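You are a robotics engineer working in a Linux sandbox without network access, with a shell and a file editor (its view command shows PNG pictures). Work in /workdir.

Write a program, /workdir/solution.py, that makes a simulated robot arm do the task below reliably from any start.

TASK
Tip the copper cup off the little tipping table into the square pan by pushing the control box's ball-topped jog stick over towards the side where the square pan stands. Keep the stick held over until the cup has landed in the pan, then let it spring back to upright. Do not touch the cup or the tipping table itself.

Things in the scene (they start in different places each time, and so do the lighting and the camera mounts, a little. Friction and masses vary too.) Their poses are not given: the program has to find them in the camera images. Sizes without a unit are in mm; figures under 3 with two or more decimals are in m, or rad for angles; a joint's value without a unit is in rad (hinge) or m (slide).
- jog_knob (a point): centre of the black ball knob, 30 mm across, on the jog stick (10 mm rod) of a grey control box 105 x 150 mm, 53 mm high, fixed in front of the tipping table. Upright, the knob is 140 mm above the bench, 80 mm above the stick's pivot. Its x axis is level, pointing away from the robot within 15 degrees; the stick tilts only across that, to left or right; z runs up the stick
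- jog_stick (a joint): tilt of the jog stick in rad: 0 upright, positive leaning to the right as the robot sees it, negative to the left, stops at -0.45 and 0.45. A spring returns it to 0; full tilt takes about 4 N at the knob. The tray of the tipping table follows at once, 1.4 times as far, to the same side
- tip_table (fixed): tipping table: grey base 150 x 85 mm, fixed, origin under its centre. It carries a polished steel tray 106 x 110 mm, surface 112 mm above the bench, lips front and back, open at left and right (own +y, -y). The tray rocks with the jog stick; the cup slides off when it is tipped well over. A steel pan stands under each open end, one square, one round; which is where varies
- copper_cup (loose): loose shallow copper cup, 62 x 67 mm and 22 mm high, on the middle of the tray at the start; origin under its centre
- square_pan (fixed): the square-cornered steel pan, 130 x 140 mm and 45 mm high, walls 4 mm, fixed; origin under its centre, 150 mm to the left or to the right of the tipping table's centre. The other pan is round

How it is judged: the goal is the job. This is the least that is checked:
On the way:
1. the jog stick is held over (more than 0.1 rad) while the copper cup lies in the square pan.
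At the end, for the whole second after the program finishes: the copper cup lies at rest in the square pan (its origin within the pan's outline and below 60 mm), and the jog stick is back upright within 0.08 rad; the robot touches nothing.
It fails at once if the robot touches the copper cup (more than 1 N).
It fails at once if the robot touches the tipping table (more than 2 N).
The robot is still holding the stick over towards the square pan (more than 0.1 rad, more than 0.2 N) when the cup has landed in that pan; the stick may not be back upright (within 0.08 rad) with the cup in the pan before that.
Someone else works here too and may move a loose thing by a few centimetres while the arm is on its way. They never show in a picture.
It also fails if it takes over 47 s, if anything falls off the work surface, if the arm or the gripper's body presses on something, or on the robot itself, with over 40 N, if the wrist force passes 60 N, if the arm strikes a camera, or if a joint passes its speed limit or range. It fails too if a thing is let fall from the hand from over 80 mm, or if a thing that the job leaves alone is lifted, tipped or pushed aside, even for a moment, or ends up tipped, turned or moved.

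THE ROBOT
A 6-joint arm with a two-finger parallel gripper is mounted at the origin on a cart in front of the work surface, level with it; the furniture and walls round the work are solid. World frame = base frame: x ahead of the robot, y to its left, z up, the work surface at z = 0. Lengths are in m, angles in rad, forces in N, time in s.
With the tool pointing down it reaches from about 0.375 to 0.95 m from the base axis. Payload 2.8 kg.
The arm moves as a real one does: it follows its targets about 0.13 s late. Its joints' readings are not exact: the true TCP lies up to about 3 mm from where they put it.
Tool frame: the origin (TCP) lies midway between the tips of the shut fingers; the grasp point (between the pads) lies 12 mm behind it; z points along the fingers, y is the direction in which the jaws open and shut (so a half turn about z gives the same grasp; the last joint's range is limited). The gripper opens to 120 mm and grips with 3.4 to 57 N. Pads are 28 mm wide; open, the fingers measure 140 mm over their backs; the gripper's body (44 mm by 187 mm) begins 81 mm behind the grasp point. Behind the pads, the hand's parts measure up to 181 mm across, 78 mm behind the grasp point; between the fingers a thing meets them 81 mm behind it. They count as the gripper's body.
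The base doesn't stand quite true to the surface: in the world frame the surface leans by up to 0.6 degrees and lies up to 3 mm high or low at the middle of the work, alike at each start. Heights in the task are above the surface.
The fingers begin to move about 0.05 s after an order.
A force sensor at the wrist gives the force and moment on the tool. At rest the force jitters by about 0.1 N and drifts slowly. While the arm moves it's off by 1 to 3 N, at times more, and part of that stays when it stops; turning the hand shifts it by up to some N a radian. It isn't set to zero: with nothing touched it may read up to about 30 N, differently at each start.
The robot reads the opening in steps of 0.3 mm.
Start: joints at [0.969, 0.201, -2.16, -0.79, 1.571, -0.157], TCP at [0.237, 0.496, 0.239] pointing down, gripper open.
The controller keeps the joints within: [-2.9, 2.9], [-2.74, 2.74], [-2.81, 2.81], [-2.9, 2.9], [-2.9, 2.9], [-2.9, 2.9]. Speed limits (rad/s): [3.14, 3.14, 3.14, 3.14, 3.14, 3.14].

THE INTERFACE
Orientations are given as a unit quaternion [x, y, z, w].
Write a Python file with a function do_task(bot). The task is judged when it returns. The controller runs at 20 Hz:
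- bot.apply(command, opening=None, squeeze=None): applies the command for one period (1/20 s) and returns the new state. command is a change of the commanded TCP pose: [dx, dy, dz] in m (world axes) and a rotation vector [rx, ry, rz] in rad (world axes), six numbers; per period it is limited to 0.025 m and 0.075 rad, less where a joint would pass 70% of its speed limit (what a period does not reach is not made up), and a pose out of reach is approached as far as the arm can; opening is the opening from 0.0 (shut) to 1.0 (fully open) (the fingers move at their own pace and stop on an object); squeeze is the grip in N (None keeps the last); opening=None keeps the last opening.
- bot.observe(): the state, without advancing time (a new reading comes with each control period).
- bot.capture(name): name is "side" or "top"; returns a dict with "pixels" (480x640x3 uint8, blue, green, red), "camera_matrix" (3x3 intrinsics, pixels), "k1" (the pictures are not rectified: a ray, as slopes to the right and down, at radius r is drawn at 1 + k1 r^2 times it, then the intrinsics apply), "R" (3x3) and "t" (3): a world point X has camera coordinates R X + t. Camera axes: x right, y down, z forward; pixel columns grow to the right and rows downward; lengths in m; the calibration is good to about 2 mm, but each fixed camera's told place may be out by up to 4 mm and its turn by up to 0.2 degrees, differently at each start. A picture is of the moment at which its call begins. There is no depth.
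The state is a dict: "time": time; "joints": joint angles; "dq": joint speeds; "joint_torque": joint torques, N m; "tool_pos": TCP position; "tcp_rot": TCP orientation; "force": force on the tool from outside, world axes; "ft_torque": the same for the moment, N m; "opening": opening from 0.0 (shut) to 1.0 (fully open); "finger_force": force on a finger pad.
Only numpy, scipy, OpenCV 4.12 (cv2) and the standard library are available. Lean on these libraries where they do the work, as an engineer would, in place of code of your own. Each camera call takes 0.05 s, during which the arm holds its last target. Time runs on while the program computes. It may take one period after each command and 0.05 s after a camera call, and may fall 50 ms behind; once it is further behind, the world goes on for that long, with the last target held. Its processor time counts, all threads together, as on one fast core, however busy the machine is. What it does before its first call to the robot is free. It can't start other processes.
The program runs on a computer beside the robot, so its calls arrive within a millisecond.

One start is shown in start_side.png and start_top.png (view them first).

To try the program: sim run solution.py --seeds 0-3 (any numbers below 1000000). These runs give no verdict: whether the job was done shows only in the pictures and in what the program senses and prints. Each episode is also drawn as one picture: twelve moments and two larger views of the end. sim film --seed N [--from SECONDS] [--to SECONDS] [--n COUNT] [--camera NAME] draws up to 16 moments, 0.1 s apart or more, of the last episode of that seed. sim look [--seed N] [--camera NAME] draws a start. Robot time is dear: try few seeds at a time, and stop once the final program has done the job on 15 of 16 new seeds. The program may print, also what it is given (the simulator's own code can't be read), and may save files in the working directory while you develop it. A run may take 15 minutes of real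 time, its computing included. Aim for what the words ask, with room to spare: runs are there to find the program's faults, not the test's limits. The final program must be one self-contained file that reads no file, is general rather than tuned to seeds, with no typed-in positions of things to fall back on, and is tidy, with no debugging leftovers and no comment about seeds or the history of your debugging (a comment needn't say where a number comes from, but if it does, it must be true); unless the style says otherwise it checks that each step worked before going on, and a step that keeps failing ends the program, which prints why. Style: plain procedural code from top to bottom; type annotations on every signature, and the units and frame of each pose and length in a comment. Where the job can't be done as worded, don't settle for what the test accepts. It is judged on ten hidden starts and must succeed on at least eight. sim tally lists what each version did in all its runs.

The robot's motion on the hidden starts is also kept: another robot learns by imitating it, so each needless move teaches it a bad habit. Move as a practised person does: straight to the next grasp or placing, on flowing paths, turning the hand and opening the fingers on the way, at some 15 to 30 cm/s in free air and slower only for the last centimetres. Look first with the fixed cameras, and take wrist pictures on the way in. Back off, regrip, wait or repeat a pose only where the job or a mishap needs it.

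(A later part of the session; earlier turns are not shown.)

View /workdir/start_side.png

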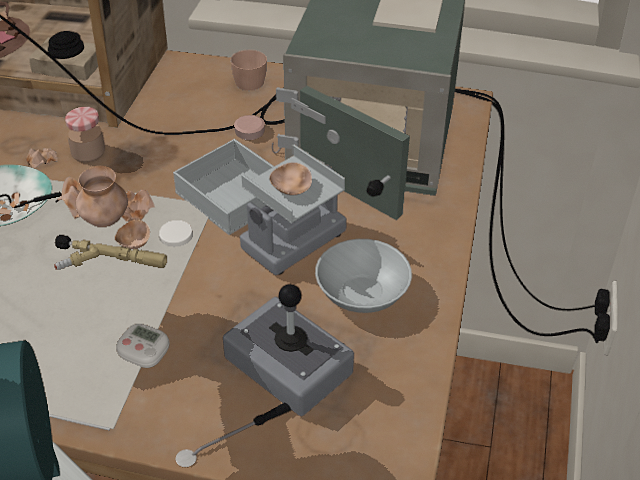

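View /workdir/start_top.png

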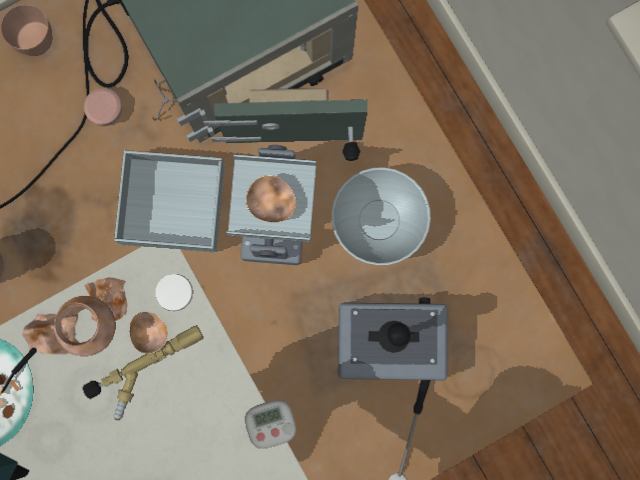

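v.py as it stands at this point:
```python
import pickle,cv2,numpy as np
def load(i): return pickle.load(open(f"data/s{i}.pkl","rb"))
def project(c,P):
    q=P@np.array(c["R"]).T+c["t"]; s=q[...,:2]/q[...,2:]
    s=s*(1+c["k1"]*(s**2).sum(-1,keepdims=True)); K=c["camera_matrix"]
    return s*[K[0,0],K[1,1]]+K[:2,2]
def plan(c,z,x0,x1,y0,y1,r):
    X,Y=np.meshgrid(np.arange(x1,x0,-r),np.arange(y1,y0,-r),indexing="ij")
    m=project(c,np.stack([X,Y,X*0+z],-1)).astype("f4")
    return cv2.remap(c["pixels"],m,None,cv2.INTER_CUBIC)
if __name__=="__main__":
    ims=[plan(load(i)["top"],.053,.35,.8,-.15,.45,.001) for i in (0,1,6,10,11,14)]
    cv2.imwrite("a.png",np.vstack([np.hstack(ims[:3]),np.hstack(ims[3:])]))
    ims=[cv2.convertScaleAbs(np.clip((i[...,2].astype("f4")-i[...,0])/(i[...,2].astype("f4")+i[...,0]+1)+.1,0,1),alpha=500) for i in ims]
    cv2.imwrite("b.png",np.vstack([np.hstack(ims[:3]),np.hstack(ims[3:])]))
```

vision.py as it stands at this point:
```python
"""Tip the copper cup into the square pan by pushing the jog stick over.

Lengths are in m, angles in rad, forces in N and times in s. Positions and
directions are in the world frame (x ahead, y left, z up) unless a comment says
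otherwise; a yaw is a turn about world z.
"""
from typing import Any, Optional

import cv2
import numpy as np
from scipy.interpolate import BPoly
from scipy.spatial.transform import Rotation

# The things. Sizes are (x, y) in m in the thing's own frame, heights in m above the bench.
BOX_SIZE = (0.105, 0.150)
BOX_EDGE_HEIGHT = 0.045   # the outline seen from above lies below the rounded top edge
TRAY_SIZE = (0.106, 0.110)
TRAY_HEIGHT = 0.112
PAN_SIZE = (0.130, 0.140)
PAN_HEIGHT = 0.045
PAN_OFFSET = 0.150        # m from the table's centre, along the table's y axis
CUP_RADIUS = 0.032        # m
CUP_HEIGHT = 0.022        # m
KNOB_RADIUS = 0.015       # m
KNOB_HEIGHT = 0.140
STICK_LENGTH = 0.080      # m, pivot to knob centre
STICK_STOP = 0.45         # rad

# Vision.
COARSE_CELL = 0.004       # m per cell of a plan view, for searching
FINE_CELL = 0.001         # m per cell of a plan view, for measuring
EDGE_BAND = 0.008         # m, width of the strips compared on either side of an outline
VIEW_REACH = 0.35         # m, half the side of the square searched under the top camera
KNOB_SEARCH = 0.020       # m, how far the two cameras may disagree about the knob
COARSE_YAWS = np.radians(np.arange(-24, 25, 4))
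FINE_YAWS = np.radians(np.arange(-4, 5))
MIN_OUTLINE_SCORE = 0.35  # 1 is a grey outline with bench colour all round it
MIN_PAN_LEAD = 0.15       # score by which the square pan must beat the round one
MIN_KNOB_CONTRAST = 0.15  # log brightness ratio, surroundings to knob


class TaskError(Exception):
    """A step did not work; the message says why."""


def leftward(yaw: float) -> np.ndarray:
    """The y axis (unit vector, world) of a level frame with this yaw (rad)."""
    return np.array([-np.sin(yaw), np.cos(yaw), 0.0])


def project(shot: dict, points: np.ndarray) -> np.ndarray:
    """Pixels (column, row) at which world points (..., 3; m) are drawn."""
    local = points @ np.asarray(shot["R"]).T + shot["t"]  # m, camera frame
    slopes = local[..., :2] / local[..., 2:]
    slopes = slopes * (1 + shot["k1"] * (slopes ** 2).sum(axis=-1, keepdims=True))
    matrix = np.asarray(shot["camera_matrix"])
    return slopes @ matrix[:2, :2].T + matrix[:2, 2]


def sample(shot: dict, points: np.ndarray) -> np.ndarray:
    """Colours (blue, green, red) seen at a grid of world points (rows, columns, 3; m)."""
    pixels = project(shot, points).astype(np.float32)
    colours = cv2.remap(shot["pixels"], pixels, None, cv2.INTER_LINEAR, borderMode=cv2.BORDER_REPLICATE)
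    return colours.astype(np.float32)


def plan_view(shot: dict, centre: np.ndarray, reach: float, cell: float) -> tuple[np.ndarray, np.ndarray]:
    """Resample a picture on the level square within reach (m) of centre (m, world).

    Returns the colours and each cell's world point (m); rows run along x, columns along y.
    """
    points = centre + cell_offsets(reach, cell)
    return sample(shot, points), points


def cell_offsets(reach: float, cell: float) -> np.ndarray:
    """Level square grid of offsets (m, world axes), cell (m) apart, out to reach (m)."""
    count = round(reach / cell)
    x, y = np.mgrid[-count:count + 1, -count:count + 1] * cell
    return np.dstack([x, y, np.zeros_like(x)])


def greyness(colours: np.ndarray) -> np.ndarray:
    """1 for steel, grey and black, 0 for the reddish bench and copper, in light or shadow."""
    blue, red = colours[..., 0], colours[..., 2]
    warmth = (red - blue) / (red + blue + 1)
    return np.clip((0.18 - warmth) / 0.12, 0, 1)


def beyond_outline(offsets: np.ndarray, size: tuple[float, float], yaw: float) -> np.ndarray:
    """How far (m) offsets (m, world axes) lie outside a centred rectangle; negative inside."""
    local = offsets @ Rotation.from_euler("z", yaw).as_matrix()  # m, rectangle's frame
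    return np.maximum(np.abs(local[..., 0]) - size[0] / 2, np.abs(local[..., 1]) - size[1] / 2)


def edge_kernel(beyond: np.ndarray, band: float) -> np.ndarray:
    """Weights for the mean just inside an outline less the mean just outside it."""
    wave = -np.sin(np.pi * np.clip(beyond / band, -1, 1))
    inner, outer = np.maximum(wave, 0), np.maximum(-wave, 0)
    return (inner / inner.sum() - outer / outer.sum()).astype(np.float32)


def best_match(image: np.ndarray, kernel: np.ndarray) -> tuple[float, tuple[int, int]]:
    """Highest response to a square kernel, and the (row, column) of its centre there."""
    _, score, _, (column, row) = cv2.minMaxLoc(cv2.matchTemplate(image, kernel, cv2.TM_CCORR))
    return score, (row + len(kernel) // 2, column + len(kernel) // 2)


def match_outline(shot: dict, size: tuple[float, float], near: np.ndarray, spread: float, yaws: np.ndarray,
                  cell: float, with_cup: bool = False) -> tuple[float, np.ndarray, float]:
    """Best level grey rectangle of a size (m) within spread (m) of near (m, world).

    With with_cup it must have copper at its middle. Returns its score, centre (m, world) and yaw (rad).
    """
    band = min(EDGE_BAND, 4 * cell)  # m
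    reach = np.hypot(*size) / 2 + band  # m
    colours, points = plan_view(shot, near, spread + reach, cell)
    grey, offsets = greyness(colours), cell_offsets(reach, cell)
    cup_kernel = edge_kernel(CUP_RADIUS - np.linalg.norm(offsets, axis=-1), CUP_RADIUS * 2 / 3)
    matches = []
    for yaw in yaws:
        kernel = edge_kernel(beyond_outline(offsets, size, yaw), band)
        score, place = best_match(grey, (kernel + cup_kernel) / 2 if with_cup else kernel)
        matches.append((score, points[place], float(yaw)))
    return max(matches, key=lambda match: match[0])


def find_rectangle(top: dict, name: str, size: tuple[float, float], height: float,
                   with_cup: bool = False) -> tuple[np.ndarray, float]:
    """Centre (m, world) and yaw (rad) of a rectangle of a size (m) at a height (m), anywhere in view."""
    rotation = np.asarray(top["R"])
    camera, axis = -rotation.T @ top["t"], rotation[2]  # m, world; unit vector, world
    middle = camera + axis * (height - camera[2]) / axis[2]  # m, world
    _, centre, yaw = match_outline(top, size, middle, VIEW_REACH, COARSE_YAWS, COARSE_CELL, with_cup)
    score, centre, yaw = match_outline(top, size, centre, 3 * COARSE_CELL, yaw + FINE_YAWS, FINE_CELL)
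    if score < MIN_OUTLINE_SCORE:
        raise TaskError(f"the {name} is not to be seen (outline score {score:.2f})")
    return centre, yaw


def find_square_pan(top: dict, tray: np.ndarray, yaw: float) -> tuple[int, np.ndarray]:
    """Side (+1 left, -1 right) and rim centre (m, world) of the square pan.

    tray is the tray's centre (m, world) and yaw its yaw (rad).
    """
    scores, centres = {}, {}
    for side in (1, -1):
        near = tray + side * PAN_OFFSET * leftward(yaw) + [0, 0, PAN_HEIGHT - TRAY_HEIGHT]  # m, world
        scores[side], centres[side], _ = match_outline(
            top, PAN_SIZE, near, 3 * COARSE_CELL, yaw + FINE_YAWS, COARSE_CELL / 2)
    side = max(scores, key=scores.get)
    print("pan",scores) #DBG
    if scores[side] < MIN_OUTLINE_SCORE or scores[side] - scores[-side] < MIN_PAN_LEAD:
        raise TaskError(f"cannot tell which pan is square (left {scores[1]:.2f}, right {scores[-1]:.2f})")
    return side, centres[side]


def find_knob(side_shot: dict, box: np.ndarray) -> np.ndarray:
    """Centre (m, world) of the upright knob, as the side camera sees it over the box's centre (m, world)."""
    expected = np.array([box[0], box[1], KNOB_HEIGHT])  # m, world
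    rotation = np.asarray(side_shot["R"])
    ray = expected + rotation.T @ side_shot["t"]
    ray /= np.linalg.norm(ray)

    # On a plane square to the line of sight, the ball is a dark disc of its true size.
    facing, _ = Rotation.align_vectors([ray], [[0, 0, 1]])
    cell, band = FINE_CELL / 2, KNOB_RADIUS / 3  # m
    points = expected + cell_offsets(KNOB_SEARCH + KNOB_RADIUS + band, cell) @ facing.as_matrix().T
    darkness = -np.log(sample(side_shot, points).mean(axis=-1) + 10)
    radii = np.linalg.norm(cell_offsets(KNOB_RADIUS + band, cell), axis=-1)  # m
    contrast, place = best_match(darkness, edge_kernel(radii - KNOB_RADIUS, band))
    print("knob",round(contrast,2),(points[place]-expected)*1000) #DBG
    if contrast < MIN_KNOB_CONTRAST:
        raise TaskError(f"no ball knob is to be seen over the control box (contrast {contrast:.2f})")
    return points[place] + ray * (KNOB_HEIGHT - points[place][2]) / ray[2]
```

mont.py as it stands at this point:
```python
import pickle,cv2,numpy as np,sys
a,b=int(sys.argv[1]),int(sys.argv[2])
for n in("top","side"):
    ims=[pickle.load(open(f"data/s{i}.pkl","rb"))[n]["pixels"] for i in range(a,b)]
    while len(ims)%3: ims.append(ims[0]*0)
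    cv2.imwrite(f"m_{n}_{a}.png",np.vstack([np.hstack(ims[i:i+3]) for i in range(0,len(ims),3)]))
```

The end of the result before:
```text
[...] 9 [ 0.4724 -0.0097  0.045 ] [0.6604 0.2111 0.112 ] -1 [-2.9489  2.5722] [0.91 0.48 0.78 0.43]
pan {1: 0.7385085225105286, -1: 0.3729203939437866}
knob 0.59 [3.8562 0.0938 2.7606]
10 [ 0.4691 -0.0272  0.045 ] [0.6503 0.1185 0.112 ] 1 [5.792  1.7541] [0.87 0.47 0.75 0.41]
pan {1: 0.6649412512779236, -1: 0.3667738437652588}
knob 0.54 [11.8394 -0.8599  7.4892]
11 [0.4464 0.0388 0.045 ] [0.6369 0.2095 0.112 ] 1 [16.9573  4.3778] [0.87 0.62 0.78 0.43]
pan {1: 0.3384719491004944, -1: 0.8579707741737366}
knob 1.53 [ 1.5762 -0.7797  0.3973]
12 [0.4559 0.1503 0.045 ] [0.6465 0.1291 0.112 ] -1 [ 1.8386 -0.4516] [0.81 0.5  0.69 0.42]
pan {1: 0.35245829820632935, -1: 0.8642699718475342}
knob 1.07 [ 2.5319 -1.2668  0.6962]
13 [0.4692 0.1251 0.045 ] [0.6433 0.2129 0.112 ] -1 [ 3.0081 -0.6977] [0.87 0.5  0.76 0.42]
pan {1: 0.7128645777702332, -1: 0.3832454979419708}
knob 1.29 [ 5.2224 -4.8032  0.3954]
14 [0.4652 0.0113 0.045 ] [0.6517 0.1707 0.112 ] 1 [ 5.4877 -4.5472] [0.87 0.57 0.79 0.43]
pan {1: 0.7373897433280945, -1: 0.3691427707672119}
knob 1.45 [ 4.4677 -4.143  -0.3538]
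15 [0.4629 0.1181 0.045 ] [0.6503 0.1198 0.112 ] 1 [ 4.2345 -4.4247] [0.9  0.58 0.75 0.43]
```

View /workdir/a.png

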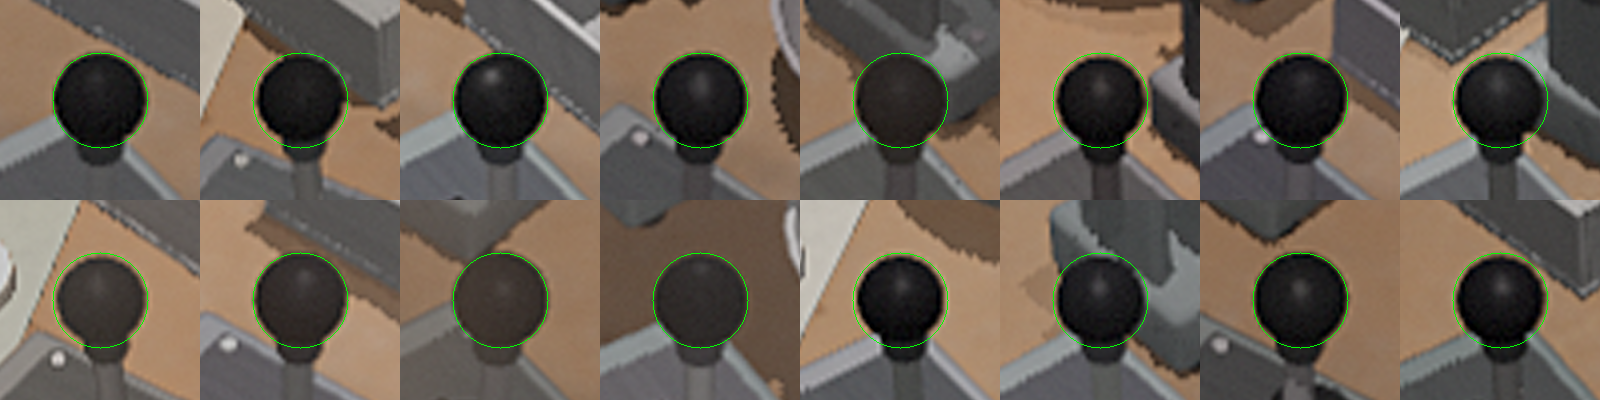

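```bash
cd /workdir; cat > t2.py <<'E'
from vision import *
from v import load
np.set_printoptions(precision=1,suppress=True)
A=[];B=[]
for i in range(16):
    d=load(i)
    b,by=find_rectangle(d["top"],"box",BOX_SIZE,BOX_EDGE_HEIGHT)
    off=cell_offsets(.09,.00025)
    R=Rotation.from_euler("z",by).as_matrix()
    im=sample(d["top"],np.r_[b[:2],.054]+off@R.T);A.append(im)
    B.append(sample(d["top"],np.r_[b[:2],.14]+off@R.T))
    g=im.mean(-1);g=cv2.GaussianBlur(g,None,7)-cv2.GaussianBlur(g,None,14);S=[]
    for sx in(1,-1):
        for sy in(1,-1):
            m=np.linalg.norm(off-[.005+sx*.032,sy*.053,0],axis=-1)<.006
            S.append(off[m][g[m].argmax()][:2]*1000)
    S=np.array(S);print(i,S.mean(0),S.ravel(),np.degrees((S[1,0]+S[3,0]-S[0,0]-S[2,0])/212).round(1))
cv2.imwrite("a.png",np.hstack([np.mean(A,0)[::-1,::-1],np.mean(B,0)[::-1,::-1]])*1.7)
E
python3 t2.py
```

View /workdir/a.png

```text
0 [ 6.2 -0.2] [ 38.2  52.8  38.2 -53.2 -25.8  52.8 -25.8 -53.2] 0.0
1 [ 6.1 -0.4] [ 38.2  52.5  38.  -53.5 -25.8  52.8 -26.2 -53.2] -0.2
2 [ 6.2 -0.1] [ 37.8  53.   38.2 -53.  -25.8  52.8 -25.5 -53.2] 0.2
3 [ 6.4 -0.3] [ 38.   52.8  38.8 -53.  -26.   52.5 -25.2 -53.5] 0.4
4 [ 6.3 -0.2] [ 38.2  52.5  38.  -53.2 -25.2  52.8 -25.8 -53. ] -0.2
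5 [ 6.3 -0.5] [ 38.5  52.2  38.  -53.5 -25.2  52.5 -26.  -53.2] -0.3
6 [ 6.3 -0.6] [ 38.8  52.   37.8 -54.  -25.2  52.8 -26.  -53.2] -0.5
7 [ 5.6 -0.1] [ 37.2  53.   37.8 -53.  -26.5  53.  -26.  -53.2] 0.3
8 [5.8 0.8] [ 37.8  54.   38.  -52.2 -26.5  53.8 -26.  -52.5] 0.2
9 [ 6.6 -0.4] [ 38.8  52.5  38.2 -53.2 -25.2  52.5 -25.5 -53.2] -0.2
10 [ 6.5 -1.4] [ 38.8  51.3  38.2 -54.2 -25.2  51.5 -25.8 -54.2] -0.3
11 [ 6.8 -0.1] [ 39.2  52.8  38.2 -53.2 -24.5  53.2 -25.8 -53. ] -0.6
12 [ 5.9 -0.5] [ 38.2  52.2  37.5 -53.8 -25.8  52.8 -26.5 -53.2] -0.4
13 [6.3 0.4] [ 38.2  53.8  38.5 -52.8 -25.8  53.5 -25.8 -52.8] 0.1
14 [ 5.8 -0.9] [ 37.5  52.2  38.2 -53.8 -26.8  51.8 -25.8 -54. ] 0.5
15 [6.2 0.1] [ 38.2  53.2  38.2 -53.  -25.8  53.2 -25.8 -53. ] 0.0
[ WARN:0@2.974] global loadsave.cpp:1063 imwrite_ Unsupported depth image for selected encoder is fallbacked to CV_8U.
```

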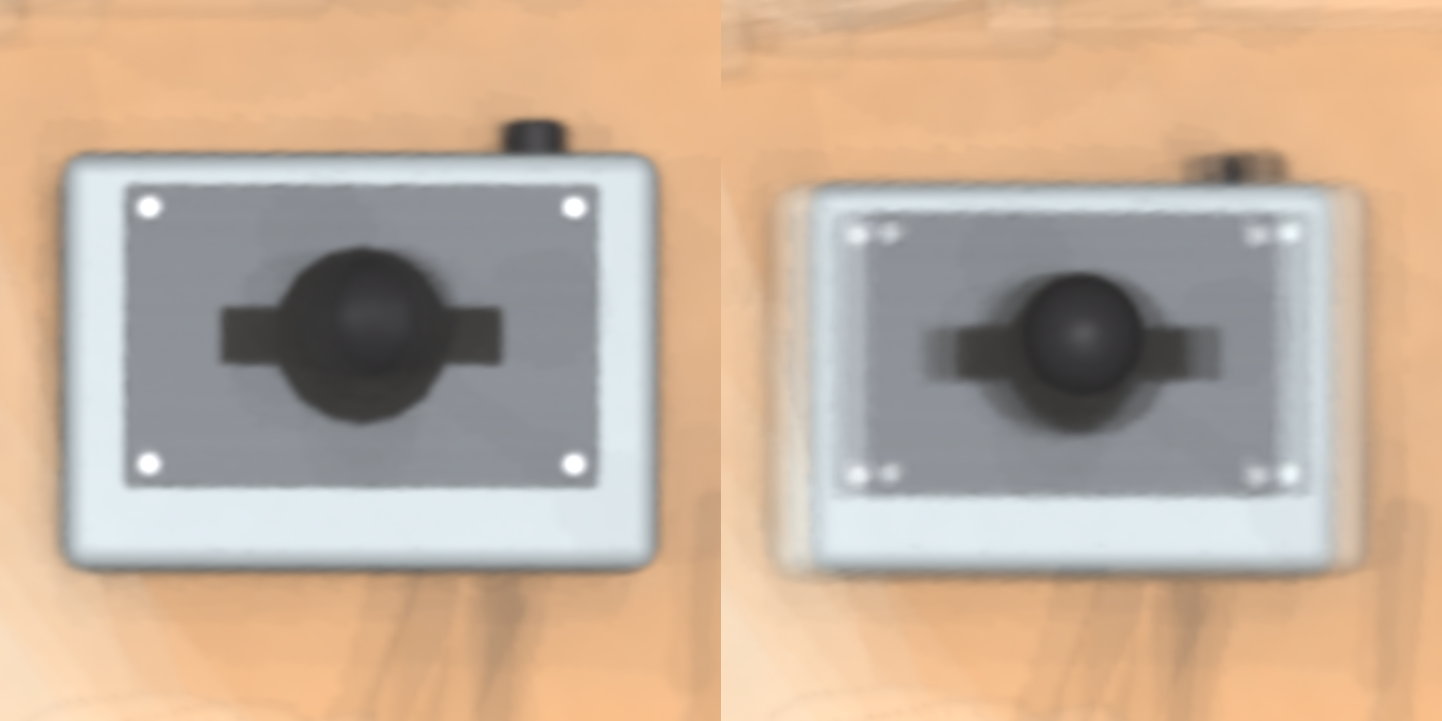

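```bash
cd /workdir; python3 - <<'E'
s=open("vision.py").read()
s="".join(l for l in s.splitlines(True) if "#DBG" not in l)
s=s.replace('''def find_knob(side_shot: dict, box: np.ndarray) -> np.ndarray:
    """Centre (m, world) of the upright knob, as the side camera sees it over the box's centre (m, world)."""
    expected = np.array([box[0], box[1], KNOB_HEIGHT])  # m, world
''','''def find_knob(side_shot: dict, expected: np.ndarray) -> np.ndarray:
    """Centre (m, world) of the upright knob as the side camera sees it, near expected (m, world)."""
''')
s=s.replace("STICK_STOP =","STICK_OFFSET = 0.006      # m along the box's x axis from its centre, measured in top pictures\nSTICK_STOP =")
open("vision.py","w").write(s)
open("exp.py","w").write(s+'''
import pickle
def do_task(bot):
    np.set_printoptions(precision=1,suppress=True)
    top,sd=bot.capture("top"),bot.capture("side")
    b,yaw=find_rectangle(top,"box",BOX_SIZE,BOX_EDGE_HEIGHT)
    tr,ty=find_rectangle(top,"tray",TRAY_SIZE,TRAY_HEIGHT,True)
    side,pan=find_square_pan(top,tr,ty)
    Rb=Rotation.from_euler("z",yaw)
    k=b+Rb.apply([STICK_OFFSET,0,KNOB_HEIGHT-BOX_EDGE_HEIGHT])
    k2=find_knob(sd,k);print(side,(k2-k)*1000);k=.6*k+.4*k2
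    u=side*leftward(yaw)
    st=bot.observe();p0=st["tool_pos"].copy();r0=Rotation.from_quat(st["tcp_rot"])
    turn=(Rb*Rotation.from_euler("x",np.pi)*r0.inv()).as_rotvec()
    touch=k-u*.025-[0,0,.018];g=touch-u*.015
    path=BPoly(np.array([p0,[*g[:2],p0[2]],[*g[:2],p0[2]-.02],g])[:,None],[0,1])
    cur=p0;l=0
    def log(): print(f"{st['time']:.2f} cmd",Rb.inv().apply(cur-touch)*1000,"pos",Rb.inv().apply(st["tool_pos"]-touch)*1000,"F",Rb.inv().apply(st["force"]-f0),round(st["opening"],3))
    f0=st["force"].copy()
    for t in np.linspace(0,1,61)[1:]:
        s=t*t*(3-2*t);p=path(s);st=bot.apply(np.r_[p-cur,turn*(s-l)],opening=0.,squeeze=30);cur=p;l=s
        if t>.85: log()
    for i in range(6): st=bot.apply(np.zeros(6));log()
    f0=st["force"].copy();print("rot err",np.degrees((Rb*Rotation.from_euler("x",np.pi)*Rotation.from_quat(st["tcp_rot"]).inv()).as_rotvec()))
    shots=[(bot.capture("top"),bot.capture("side"))]
    while (cur-touch)@u<.047 and -(st["force"]-f0)@u<9:
        d=u*(.0025 if (cur-touch)@u<.027 else .0007);cur=cur+d;st=bot.apply(np.r_[d,0,0,0]);log()
    for i in range(8):
        shots.append((bot.capture("top"),bot.capture("side")));st=bot.observe();log()
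    while (cur-touch)@u>-.015:
        d=-u*.004;cur=cur+d;st=bot.apply(np.r_[d,0,0,0]);log()
    for i in range(5): st=bot.apply(np.zeros(6));log()
    pickle.dump(shots,open(f"data/e{side}.pkl","wb"))
''')
E
sim run exp.py --seeds 0-1
```

```text
seed 0: ran (8.8 s)
  peaks (forces smoothed over 0.04 s; joint_speed as a share of its limit): {'wrist_N': 15.77, 'joint_speed': 0.3}
  printed:
    -1 [-6.5 -0.2  0. ]
    2.70 cmd [-0.  15.  12.7] pos [ 2.1 20.1 29.4] F [ 1.5 -0.8 -1.4] 0.005
    2.75 cmd [-0.  15.   9.9] pos [ 2.2 20.  26.1] F [ 1.9 -0.7 -1.6] 0.005
    2.80 cmd [-0.  15.   7.4] pos [ 2.3 19.9 22.9] F [ 2.2 -1.2 -1.5] 0.005
    2.85 cmd [-0.  15.   5.3] pos [ 2.3 19.9 20. ] F [ 2.  -1.9 -0.6] 0.005
    2.90 cmd [-0.  15.   3.4] pos [ 2.5 19.8 17.4] F [ 2.1 -1.7 -0.6] 0.005
    2.95 cmd [-0. 15.  2.] pos [ 2.5 19.7 14.8] F [ 2.2 -1.2 -0.5] 0.005
    3.00 cmd [-0.  15.   0.9] pos [ 2.3 19.6 12.2] F [ 1.6 -2.3 -0.7] 0.005
    3.05 cmd [-0.  15.   0.2] pos [ 2.  19.5 10.1] F [ 1.9 -1.8 -0.6] 0.005
    3.10 cmd [ 0. 15.  0.] pos [ 1.9 19.4  8.5] F [ 2.  -0.9 -0.9] 0.005
    3.15 cmd [ 0. 15.  0.] pos [ 1.8 19.3  7.3] F [ 1.9 -1.5 -1.3] 0.005
    3.20 cmd [ 0. 15.  0.] pos [ 1.7 19.3  6.7] F [ 1.7 -1.7 -1. ] 0.005
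    3.25 cmd [ 0. 15.  0.] pos [ 1.7 19.3  6.5] F [ 1.9 -1.6 -0.8] 0.005
    3.30 cmd [ 0. 15.  0.] pos [ 1.8 19.3  6.4] F [ 1.9 -1.5 -0.9] 0.005
    3.35 cmd [ 0. 15.  0.] pos [ 1.8 19.3  6.4] F [ 1.8 -1.6 -0.6] 0.005
    3.40 cmd [ 0. 15.  0.] pos [ 1.8 19.3  6.3] F [ 1.8 -1.6 -0.7] 0.005
    rot err [ 0.3  0.8 -0. ]
    3.55 cmd [ 0.  12.5  0. ] pos [ 1.7 19.2  6.2] F [ 0.1  0.  -0.1] 0.005
    3.60 cmd [ 0. 10.  0.] pos [ 1.7 18.9  6.1] F [-0.4  0.8 -0.4] 0.005
    3.65 cmd [0.  7.5 0. ] pos [ 1.7 17.2  6. ] F [-0.2  0.2 -0.3] 0.005
    3.70 cmd [0. 5. 0.] pos [ 1.4 15.   5.5] F [-0.1  0.1 -0. ] 0.005
    3.75 cmd [0.  2.5 0. ] pos [ 1.3 12.6  5.2] F [-0.   0.3 -0.4] 0.005
    3.80 cmd [0. 0. 0.] pos [ 1.1 10.   4.8] F [ 0.2 -0.   0.1] 0.005
    3.85 cmd [ 0.  -2.5  0. ] pos [0.9 7.5 4.4] F [ 0.3  0.1 -0. ] 0.005
    3.90 cmd [ 0. -5.  0.] pos [0.8 4.9 4.1] F [ 0.2 -0.1 -0.7] 0.005
    3.95 cmd [ 0.  -7.5  0. ] pos [0.7 2.4 3.8] F [-0.1  0.5 -0.4] 0.005
    4.00 cmd [  0. -10.   0.] pos [ 0.5 -0.1  3.5] F [-0.6  0.4 -0.4] 0.005
    4.05 cmd [  0.  -12.5   0. ] pos [ 0.5 -2.5  3.6] F [-0.2  1.2 -0.4] 0.005
    4.10 cmd [  0. -15.   0.] pos [ 0.5 -4.7  3.9] F [-0.5  1.3 -0.4] 0.005
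    4.15 cmd [  0.  -17.5   0. ] pos [ 0.5 -7.1  4.2] F [-1.   1.2 -0.5] 0.005
    4.20 cmd [  0. -20.   0.] pos [ 0.6 -9.5  4.5] F [-1.   1.6 -0.4] 0.005
    4.25 cmd [  0.  -22.5   0. ] pos [  0.6 -12.    4.7] F [-1.3  1.6 -0.7] 0.005
    4.30 cmd [  0. -25.   0.] pos [  0.6 -14.4   4.8] F [-1.4  2.1 -1.4] 0.005
    4.35 cmd [  0.  -27.5   0. ] pos [  0.5 -16.8   4.9] F [-1.4  2.2 -2.8] 0.005
    4.40 cmd [  0.  -28.2   0. ] pos [  0.7 -19.2   5.1] F [-1.9  2.9 -2.4] 0.005
    4.45 cmd [  0.  -28.9   0. ] pos [  0.9 -21.5   5.3] F [-1.   2.9 -2.9] 0.005
    4.50 cmd [  0.  -29.6   0. ] pos [  1.1 -22.9   5.5] F [-1.1  2.7 -2.6] 0.005
    4.55 cmd [  0.  -30.3   0. ] pos [  1.2 -23.9   5.6] F [-1.   3.  -2.4] 0.005
    4.60 cmd [  0. -31.   0.] pos [  1.3 -24.7   5.7] F [-1.   2.9 -2.4] 0.005
    4.65 cmd [  0.  -31.7   0. ] pos [  1.5 -25.4   5.8] F [-0.9  2.7 -2.5] 0.005
    4.70 cmd [  0.  -32.4   0. ] pos [  1.5 -26.    5.9] F [-0.9  3.1 -2.8] 0.005
    4.75 cmd [  0.  -33.1   0. ] pos [  1.7 -26.7   6. ] F [-1.3  2.7 -1.1] 0.005
    4.80 cmd [  0.  -33.8   0. ] pos [  1.7 -27.4   6.1] F [-0.6  3.3 -2.5] 0.005
    4.85 cmd [  0.  -34.5   0. ] pos [  1.7 -28.2   6.1] F [-0.3  3.2 -2.9] 0.005
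    4.90 cmd [  0.  -35.2   0. ] pos [  1.7 -28.8   6. ] F [ 0.4  3.7 -3.3] 0.005
    4.95 cmd [  0.  -35.9   0. ] pos [  1.7 -29.6   6. ] F [ 0.   3.8 -3.5] 0.005
    5.00 cmd [  0.  -36.6   0. ] pos [  1.7 -30.3   6. ] F [ 0.3  3.9 -3.7] 0.005
    5.05 cmd [  0.  -37.3   0. ] pos [  1.6 -30.9   5.9] F [ 0.8  4.2 -4.5] 0.005
    5.10 cmd [  0. -38.   0.] pos [  1.6 -31.6   5.9] F [ 0.3  4.3 -4.4] 0.005
    5.15 cmd [  0.  -38.7   0. ] pos [  1.5 -32.3   5.9] F [ 0.2  4.4 -4.8] 0.005
    5.20 cmd [  0.  -39.4   0. ] pos [  1.5 -33.1   5.9] F [ 0.6  4.4 -4.7] 0.005
    5.25 cmd [  0.  -40.1   0. ] pos [  1.5 -33.8   5.8] F [ 0.7  4.4 -4.5] 0.005
    5.30 cmd [  0.  -40.8   0. ] pos [  1.4 -34.5   5.8] F [ 0.9  5.  -5. ] 0.005
    5.35 cmd [  0.  -41.5   0. ] pos [  1.4 -35.1   5.8] F [ 0.8  5.4 -4.7] 0.005
    5.40 cmd [  0.  -42.2   0. ] pos [  1.4 -35.8   5.8] F [ 0.5  5.7 -5.5] 0.005
    5.45 cmd [  0.  -42.9   0. ] pos [  1.3 -36.4   5.7] F [ 1.2  5.6 -5.8] 0.005
    5.50 cmd [  0.  -43.6   0. ] pos [  1.3 -37.    5.6] F [ 1.1  5.6 -6.1] 0.005
    5.55 cmd [  0.  -44.3   0. ] pos [  1.3 -37.2   5.7] F [ 1.2  7.3 -5.5] 0.005
    5.60 cmd [  0. -45.   0.] pos [  1.3 -37.3   5.7] F [ 1.4  8.9 -6.2] 0.005
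    5.65 cmd [  0.  -45.7   0. ] pos [  1.2 -37.3   5.7] F [ 1.5 10.8 -6.2] 0.005
    5.75 cmd [  0.  -45.7   0. ] pos [  1.2 -37.4   5.7] F [ 2.2 13.6 -6.7] 0.005
    5.85 cmd [  0.  -45.7   0. ] pos [  1.2 -37.4   5.7] F [ 2.2 14.2 -6.8] 0.005
    5.95 cmd [  0.  -45.7   0. ] pos [  1.2 -37.4   5.7] F [ 2.3 14.3 -6.9] 0.005
    6.05 cmd [  0.  -45.7   0. ] pos [  1.2 -37.4   5.7] F [ 2.2 14.2 -6.8] 0.005
    6.15 cmd [  0.  -45.7   0. ] pos [  1.2 -37.4   5.7] F [ 2.3 14.2 -6.9] 0.005
    6.25 cmd [  0.  -45.7   0. ] pos [  1.2 -37.4   5.7] F [ 2.2 14.3 -6.8] 0.005
    6.35 cmd [  0.  -45.7   0. ] pos [  1.2 -37.4   5.7] F [ 2.2 14.3 -6.7] 0.005
    6.45 cmd [  0.  -45.7   0. ] pos [  1.2 -37.4   5.7] F [ 2.2 14.3 -6.9] 0.005
    6.50 cmd [  0.  -41.7   0. ] pos [  1.2 -37.4   5.7] F [ 2.3 14.4 -6.8] 0.005
    6.55 cmd [  0.  -37.7   0. ] pos [  1.2 -37.4   5.7] F [ 2.2 14.2 -6.8] 0.005
    6.60 cmd [  0.  -33.7   0. ] pos [  1.2 -37.3   5.7] F [ 3.5 11.1 -7.9] 0.005
    6.65 cmd [  0.  -29.7   0. ] pos [  1.  -37.1   5.9] F [ 2.4  4.2 -4.6] 0.005
    6.70 cmd [  0.  -25.7   0. ] pos [  0.9 -35.1   6.4] F [ 2.5  2.6 -0.4] 0.005
    6.75 cmd [  0.  -21.7   0. ] pos [  0.8 -32.1   6.8] F [0.5 0.7 1.4] 0.005
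    6.80 cmd [  0.  -17.7   0. ] pos [  0.9 -27.8   7.1] F [-0.9  0.5  0. ] 0.005
    6.85 cmd [  0.  -13.7   0. ] pos [  1.7 -23.5   8. ] F [0.1 0.4 0.2] 0.005
    6.90 cmd [ 0.  -9.7  0. ] pos [  2.7 -19.    9. ] F [-0.2 -0.2  1.3] 0.005
    6.95 cmd [ 0.  -5.7  0. ] pos [  3.1 -14.4   9.3] F [-0.1 -0.   0.7] 0.005
    7.00 cmd [ 0.  -1.7  0. ] pos [ 3.  -9.9  8.8] F [-0.   0.1  0.1] 0.005
    7.05 cmd [0.  2.3 0. ] pos [ 2.6 -5.5  8.2] F [ 0.1 -0.4  0.2] 0.005
    7.10 cmd [0.  6.3 0. ] pos [ 2.3 -1.1  7.6] F [0.1 0.2 0.3] 0.005
    7.15 cmd [ 0.  10.3  0. ] pos [2.2 3.4 7.2] F [0.2 0.7 0.6] 0.005
    7.20 cmd [ 0.  14.3  0. ] pos [2.  7.8 6.9] F [-0.3  0.  -0.1] 0.005
    7.25 cmd [ 0.  18.3  0. ] pos [ 1.9 12.   6.6] F [-0.3  0.3 -0.8] 0.005
    7.30 cmd [ 0.  18.3  0. ] pos [ 1.8 16.2  6.4] F [-0.   0.  -0.4] 0.005
    7.35 cmd [ 0.  18.3  0. ] pos [ 1.8 19.8  6.4] F [0.4 1.1 0.3] 0.005
    7.40 cmd [ 0.  18.3  0. ] pos [ 1.8 21.4  6.3] F [-0.   0.4  0.3] 0.005
    7.45 cmd [ 0.  18.3  0. ] pos [ 1.7 22.   6.2] F [-0.   0.3 -0.1] 0.005
    7.50 cmd [ 0.  18.3  0. ] pos [ 1.6 22.1  6. ] F [ 0.1 -0.1 -0.2] 0.005
seed 1: ran (7.75 s)
  peaks (forces smoothed over 0.04 s; joint_speed as a share of its limit): {'wrist_N': 14.33, 'joint_speed': 0.24}
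  printed:
    1 [ 4.8 -7.9  0. ]
    2.70 cmd [ -0.  -15.   12.7] pos [  5.7 -12.3  28. ] F [-1.4 -0.8 -0.4] 0.005
    2.75 cmd [ -0.  -15.    9.9] pos [  5.1 -12.2  24.2] F [-1.4 -0.4 -0.2] 0.005
    2.80 cmd [ -0.  -15.    7.4] pos [  4.7 -12.2  20.8] F [-1.5 -0.3 -0.2] 0.005
    2.85 cmd [ -0.  -15.    5.3] pos [  4.4 -12.2  17.8] F [-1.  -0.4 -0.8] 0.005
    2.90 cmd [ -0.  -15.    3.4] pos [  4.2 -12.2  15. ] F [-1.6  0.  -0.9] 0.005
    2.95 cmd [ -0. -15.   2.] pos [  4.  -12.2  12.6] F [-2.  -0.2 -0.9] 0.005
    3.00 cmd [ -0.  -15.    0.9] pos [  3.8 -12.1  10.5] F [-1.9 -0.3 -0.9] 0.005
    3.05 cmd [ -0.  -15.    0.2] pos [  3.7 -12.1   8.8] F [-1.4 -0.6 -1.2] 0.005
    3.10 cmd [  0. -15.   0.] pos [  3.6 -12.1   7.6] F [-1.5 -0.2 -1. ] 0.005
    3.15 cmd [  0. -15.   0.] pos [  3.5 -12.1   6.7] F [-1.1 -0.1 -0.8] 0.005
    3.20 cmd [  0. -15.   0.] pos [  3.4 -12.1   6.2] F [-1.1 -0.1 -1.1] 0.005
    3.25 cmd [  0. -15.   0.] pos [  3.5 -12.1   6.2] F [-1.1 -0.1 -1. ] 0.005
    3.30 cmd [  0. -15.   0.] pos [  3.6 -12.1   6.2] F [-1.4 -0.3 -0.8] 0.005
    3.35 cmd [  0. -15.   0.] pos [  3.6 -12.1   6.3] F [-1.4 -0.4 -0.7] 0.005
    3.40 cmd [  0. -15.   0.] pos [  3.5 -12.1   6.3] F [-1.3 -0.2 -0.6] 0.005
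    rot err [-0.1  0.9  0. ]
    3.55 cmd [  0.  -12.5   0. ] pos [  3.4 -12.1   6.2] F [ 0.1  0.1 -0.2] 0.005
    3.60 cmd [  0. -10.   0.] pos [  3.4 -12.    6.2] F [ 0.   0.1 -0.5] 0.005
    3.65 cmd [ 0.  -7.5  0. ] pos [  3.4 -12.1   6.2] F [-0.  -0.5 -0.5] 0.005
    3.70 cmd [ 0. -5.  0.] pos [  3.5 -10.7   6.2] F [-0.  -0.7 -0.7] 0.005
    3.75 cmd [ 0.  -2.5  0. ] pos [ 3.4 -8.2  6.2] F [ 0.7 -0.2 -0.4] 0.005
    3.80 cmd [ 0. -0.  0.] pos [ 3.4 -5.5  6.2] F [ 0.5 -0.3 -0.3] 0.005
    3.85 cmd [0.  2.5 0. ] pos [ 3.2 -2.8  6.2] F [ 0.1 -1.1  0. ] 0.005
    3.90 cmd [0. 5. 0.] pos [ 3.4 -0.2  6.3] F [-0.3 -1.7  1.4] 0.005
    3.95 cmd [0.  7.5 0. ] pos [3.2 2.8 6.1] F [-0.1 -1.9  0.5] 0.005
    4.00 cmd [ 0. 10.  0.] pos [3.1 5.5 6. ] F [ 0.4 -1.9  1.4] 0.005
    4.05 cmd [ 0.  12.5  0. ] pos [3.  8.3 6. ] F [ 1.1 -1.8  1.9] 0.005
    4.10 cmd [ 0. 15.  0.] pos [ 2.9 11.   6. ] F [ 1.3 -2.3  1.4] 0.005
    4.15 cmd [ 0.  17.5  0. ] pos [ 2.8 13.6  6. ] F [ 2.5 -2.9  1.3] 0.005
    4.20 cmd [ 0. 20.  0.] pos [ 2.6 16.2  5.8] F [ 2.6 -3.2  0.5] 0.005
    4.25 cmd [ 0.  22.5  0. ] pos [ 2.3 18.7  5.7] F [ 3.  -3.7 -0.5] 0.005
    4.30 cmd [ 0. 25.  0.] pos [ 2.  21.2  5.5] F [ 3.6 -3.4 -1. ] 0.005
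    4.35 cmd [ 0.  27.5  0. ] pos [ 1.8 23.7  5.2] F [ 2.8 -4.  -2.5] 0.005
    4.40 cmd [ 0.  28.2  0. ] pos [ 1.6 26.1  5. ] F [ 0.6 -4.5 -1.8] 0.005
    4.45 cmd [ 0.  28.9  0. ] pos [ 1.6 28.3  5. ] F [-0.3 -4.3 -1.6] 0.005
    4.50 cmd [ 0.  29.6  0. ] pos [ 1.6 29.8  4.9] F [-0.2 -4.2 -1.8] 0.005
    4.55 cmd [ 0.  30.3  0. ] pos [ 1.6 30.8  4.9] F [ 0.3 -5.3 -4.6] 0.005
    4.60 cmd [ 0. 31.  0.] pos [ 1.6 31.5  4.8] F [ 0.3 -5.6 -5.2] 0.005
    4.65 cmd [ 0.  31.7  0. ] pos [ 1.6 31.8  4.8] F [-0.2 -7.3 -5.7] 0.005
    4.70 cmd [ 0.  32.4  0. ] pos [ 1.6 31.8  4.9] F [-1.7 -8.8 -4.3] 0.005
    4.75 cmd [ 0.  33.1  0. ] pos [ 1.6 31.9  4.9] F [ -1.6 -10.1  -4.4] 0.005
    4.85 cmd [ 0.  33.1  0. ] pos [ 1.6 32.   5. ] F [ -1.3 -13.   -5.3] 0.005
    4.95 cmd [ 0.  33.1  0. ] pos [ 1.6 32.   5. ] F [ -1.5 -13.8  -5.4] 0.005
    5.05 cmd [ 0.  33.1  0. ] pos [ 1.6 32.   5. ] F [ -1.6 -13.7  -5.4] 0.005
    5.15 cmd [ 0.  33.1  0. ] pos [ 1.6 32.   5. ] F [ -1.6 -13.7  -5.3] 0.005
    5.25 cmd [ 0.  33.1  0. ] pos [ 1.6 32.   5. ] F [ -1.7 -13.8  -5.5] 0.005
    5.35 cmd [ 0.  33.1  0. ] pos [ 1.6 32.   5. ] F [ -1.5 -13.7  -5.5] 0.005
    5.45 cmd [ 0.  33.1  0. ] pos [ 1.6 32.   5. ] F [ -1.6 -13.8  -5.4] 0.005
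    5.55 cmd [ 0.  33.1  0. ] pos [ 1.6 32.   5. ] F [ -1.6 -13.7  -5.4] 0.005
    5.60 cmd [ 0.  29.1  0. ] pos [ 1.6 32.   5. ] F [ -1.6 -13.7  -5.4] 0.005
    5.65 cmd [ 0.  25.1  0. ] pos [ 1.6 32.   5. ] F [ -1.6 -13.7  -5.5] 0.005
    5.70 cmd [ 0.  21.1  0. ] pos [ 1.6 31.9  5. ] F [ -2.1 -11.2  -5.4] 0.005
    5.75 cmd [ 0.  17.1  0. ] pos [ 1.8 31.7  4.9] F [-3.9 -3.8 -2.6] 0.005
    5.80 cmd [ 0.  13.1  0. ] pos [ 2.7 30.1  5.3] F [-2.3 -1.7 -0.9] 0.005
    5.85 cmd [0.  9.1 0. ] pos [ 3.9 26.5  6. ] F [-0.8 -1.2  0.9] 0.005
    5.90 cmd [0.  5.1 0. ] pos [ 4.2 22.5  5.9] F [-0.7 -0.1  0.4] 0.005
    5.95 cmd [0.  1.1 0. ] pos [ 4.4 18.   5.8] F [-0.9 -0.1 -0.4] 0.005
    6.00 cmd [ 0.  -2.9  0. ] pos [ 4.8 13.5  5.8] F [-0.9 -0.4  0.1] 0.005
    6.05 cmd [ 0.  -6.9  0. ] pos [5.1 8.8 5.8] F [ 0.3 -0.6  0.3] 0.005
    6.10 cmd [  0.  -10.9   0. ] pos [5.  4.2 5.7] F [0.2 0.3 0.2] 0.005
    6.15 cmd [  0.  -14.9   0. ] pos [ 4.3 -0.1  5.1] F [ 0.2  0.3 -0.4] 0.005
    6.20 cmd [  0.  -18.9   0. ] pos [ 3.6 -4.3  4.6] F [-0.3  0.6 -0.1] 0.005
    6.25 cmd [  0.  -18.9   0. ] pos [ 3.1 -8.8  4.4] F [0.1 0.5 0.3] 0.005
    6.30 cmd [  0.  -18.9   0. ] pos [  2.9 -12.7   4.2] F [ 0.1 -1.1 -0.8] 0.005
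    6.35 cmd [  0.  -18.9   0. ] pos [  2.9 -14.3   4.3] F [-0.4 -0.3 -0.7] 0.005
    6.40 cmd [  0.  -18.9   0. ] pos [  3.  -15.1   4.5] F [0.  0.1 0. ] 0.005
    6.45 cmd [  0.  -18.9   0. ] pos [  2.8 -15.4   4.4] F [-0.  -0.  -0.5] 0.005
seed 0 drawn, picture: /workdir/pics/film_18_0.png
seed 1 drawn, picture: /workdir/pics/film_18_1.png
2 run
```

View /workdir/pics/film_18_0.png

```bash
cd /workdir; python3 - <<'E'
import pickle,cv2,numpy as np
rows=[]
for s in(-1,1):
    d=pickle.load(open(f"data/e{s}.pkl","rb"))
    z=lambda im:cv2.resize(im[140:380,140:460],None,fx=2,fy=2,interpolation=cv2.INTER_CUBIC)
    rows.append(np.hstack([z(d[0][1]["pixels"]),z(d[-1][1]["pixels"]),d[-1][0]["pixels"]]))
cv2.imwrite("a.png",np.vstack(rows))
E
```

View /workdir/a.png

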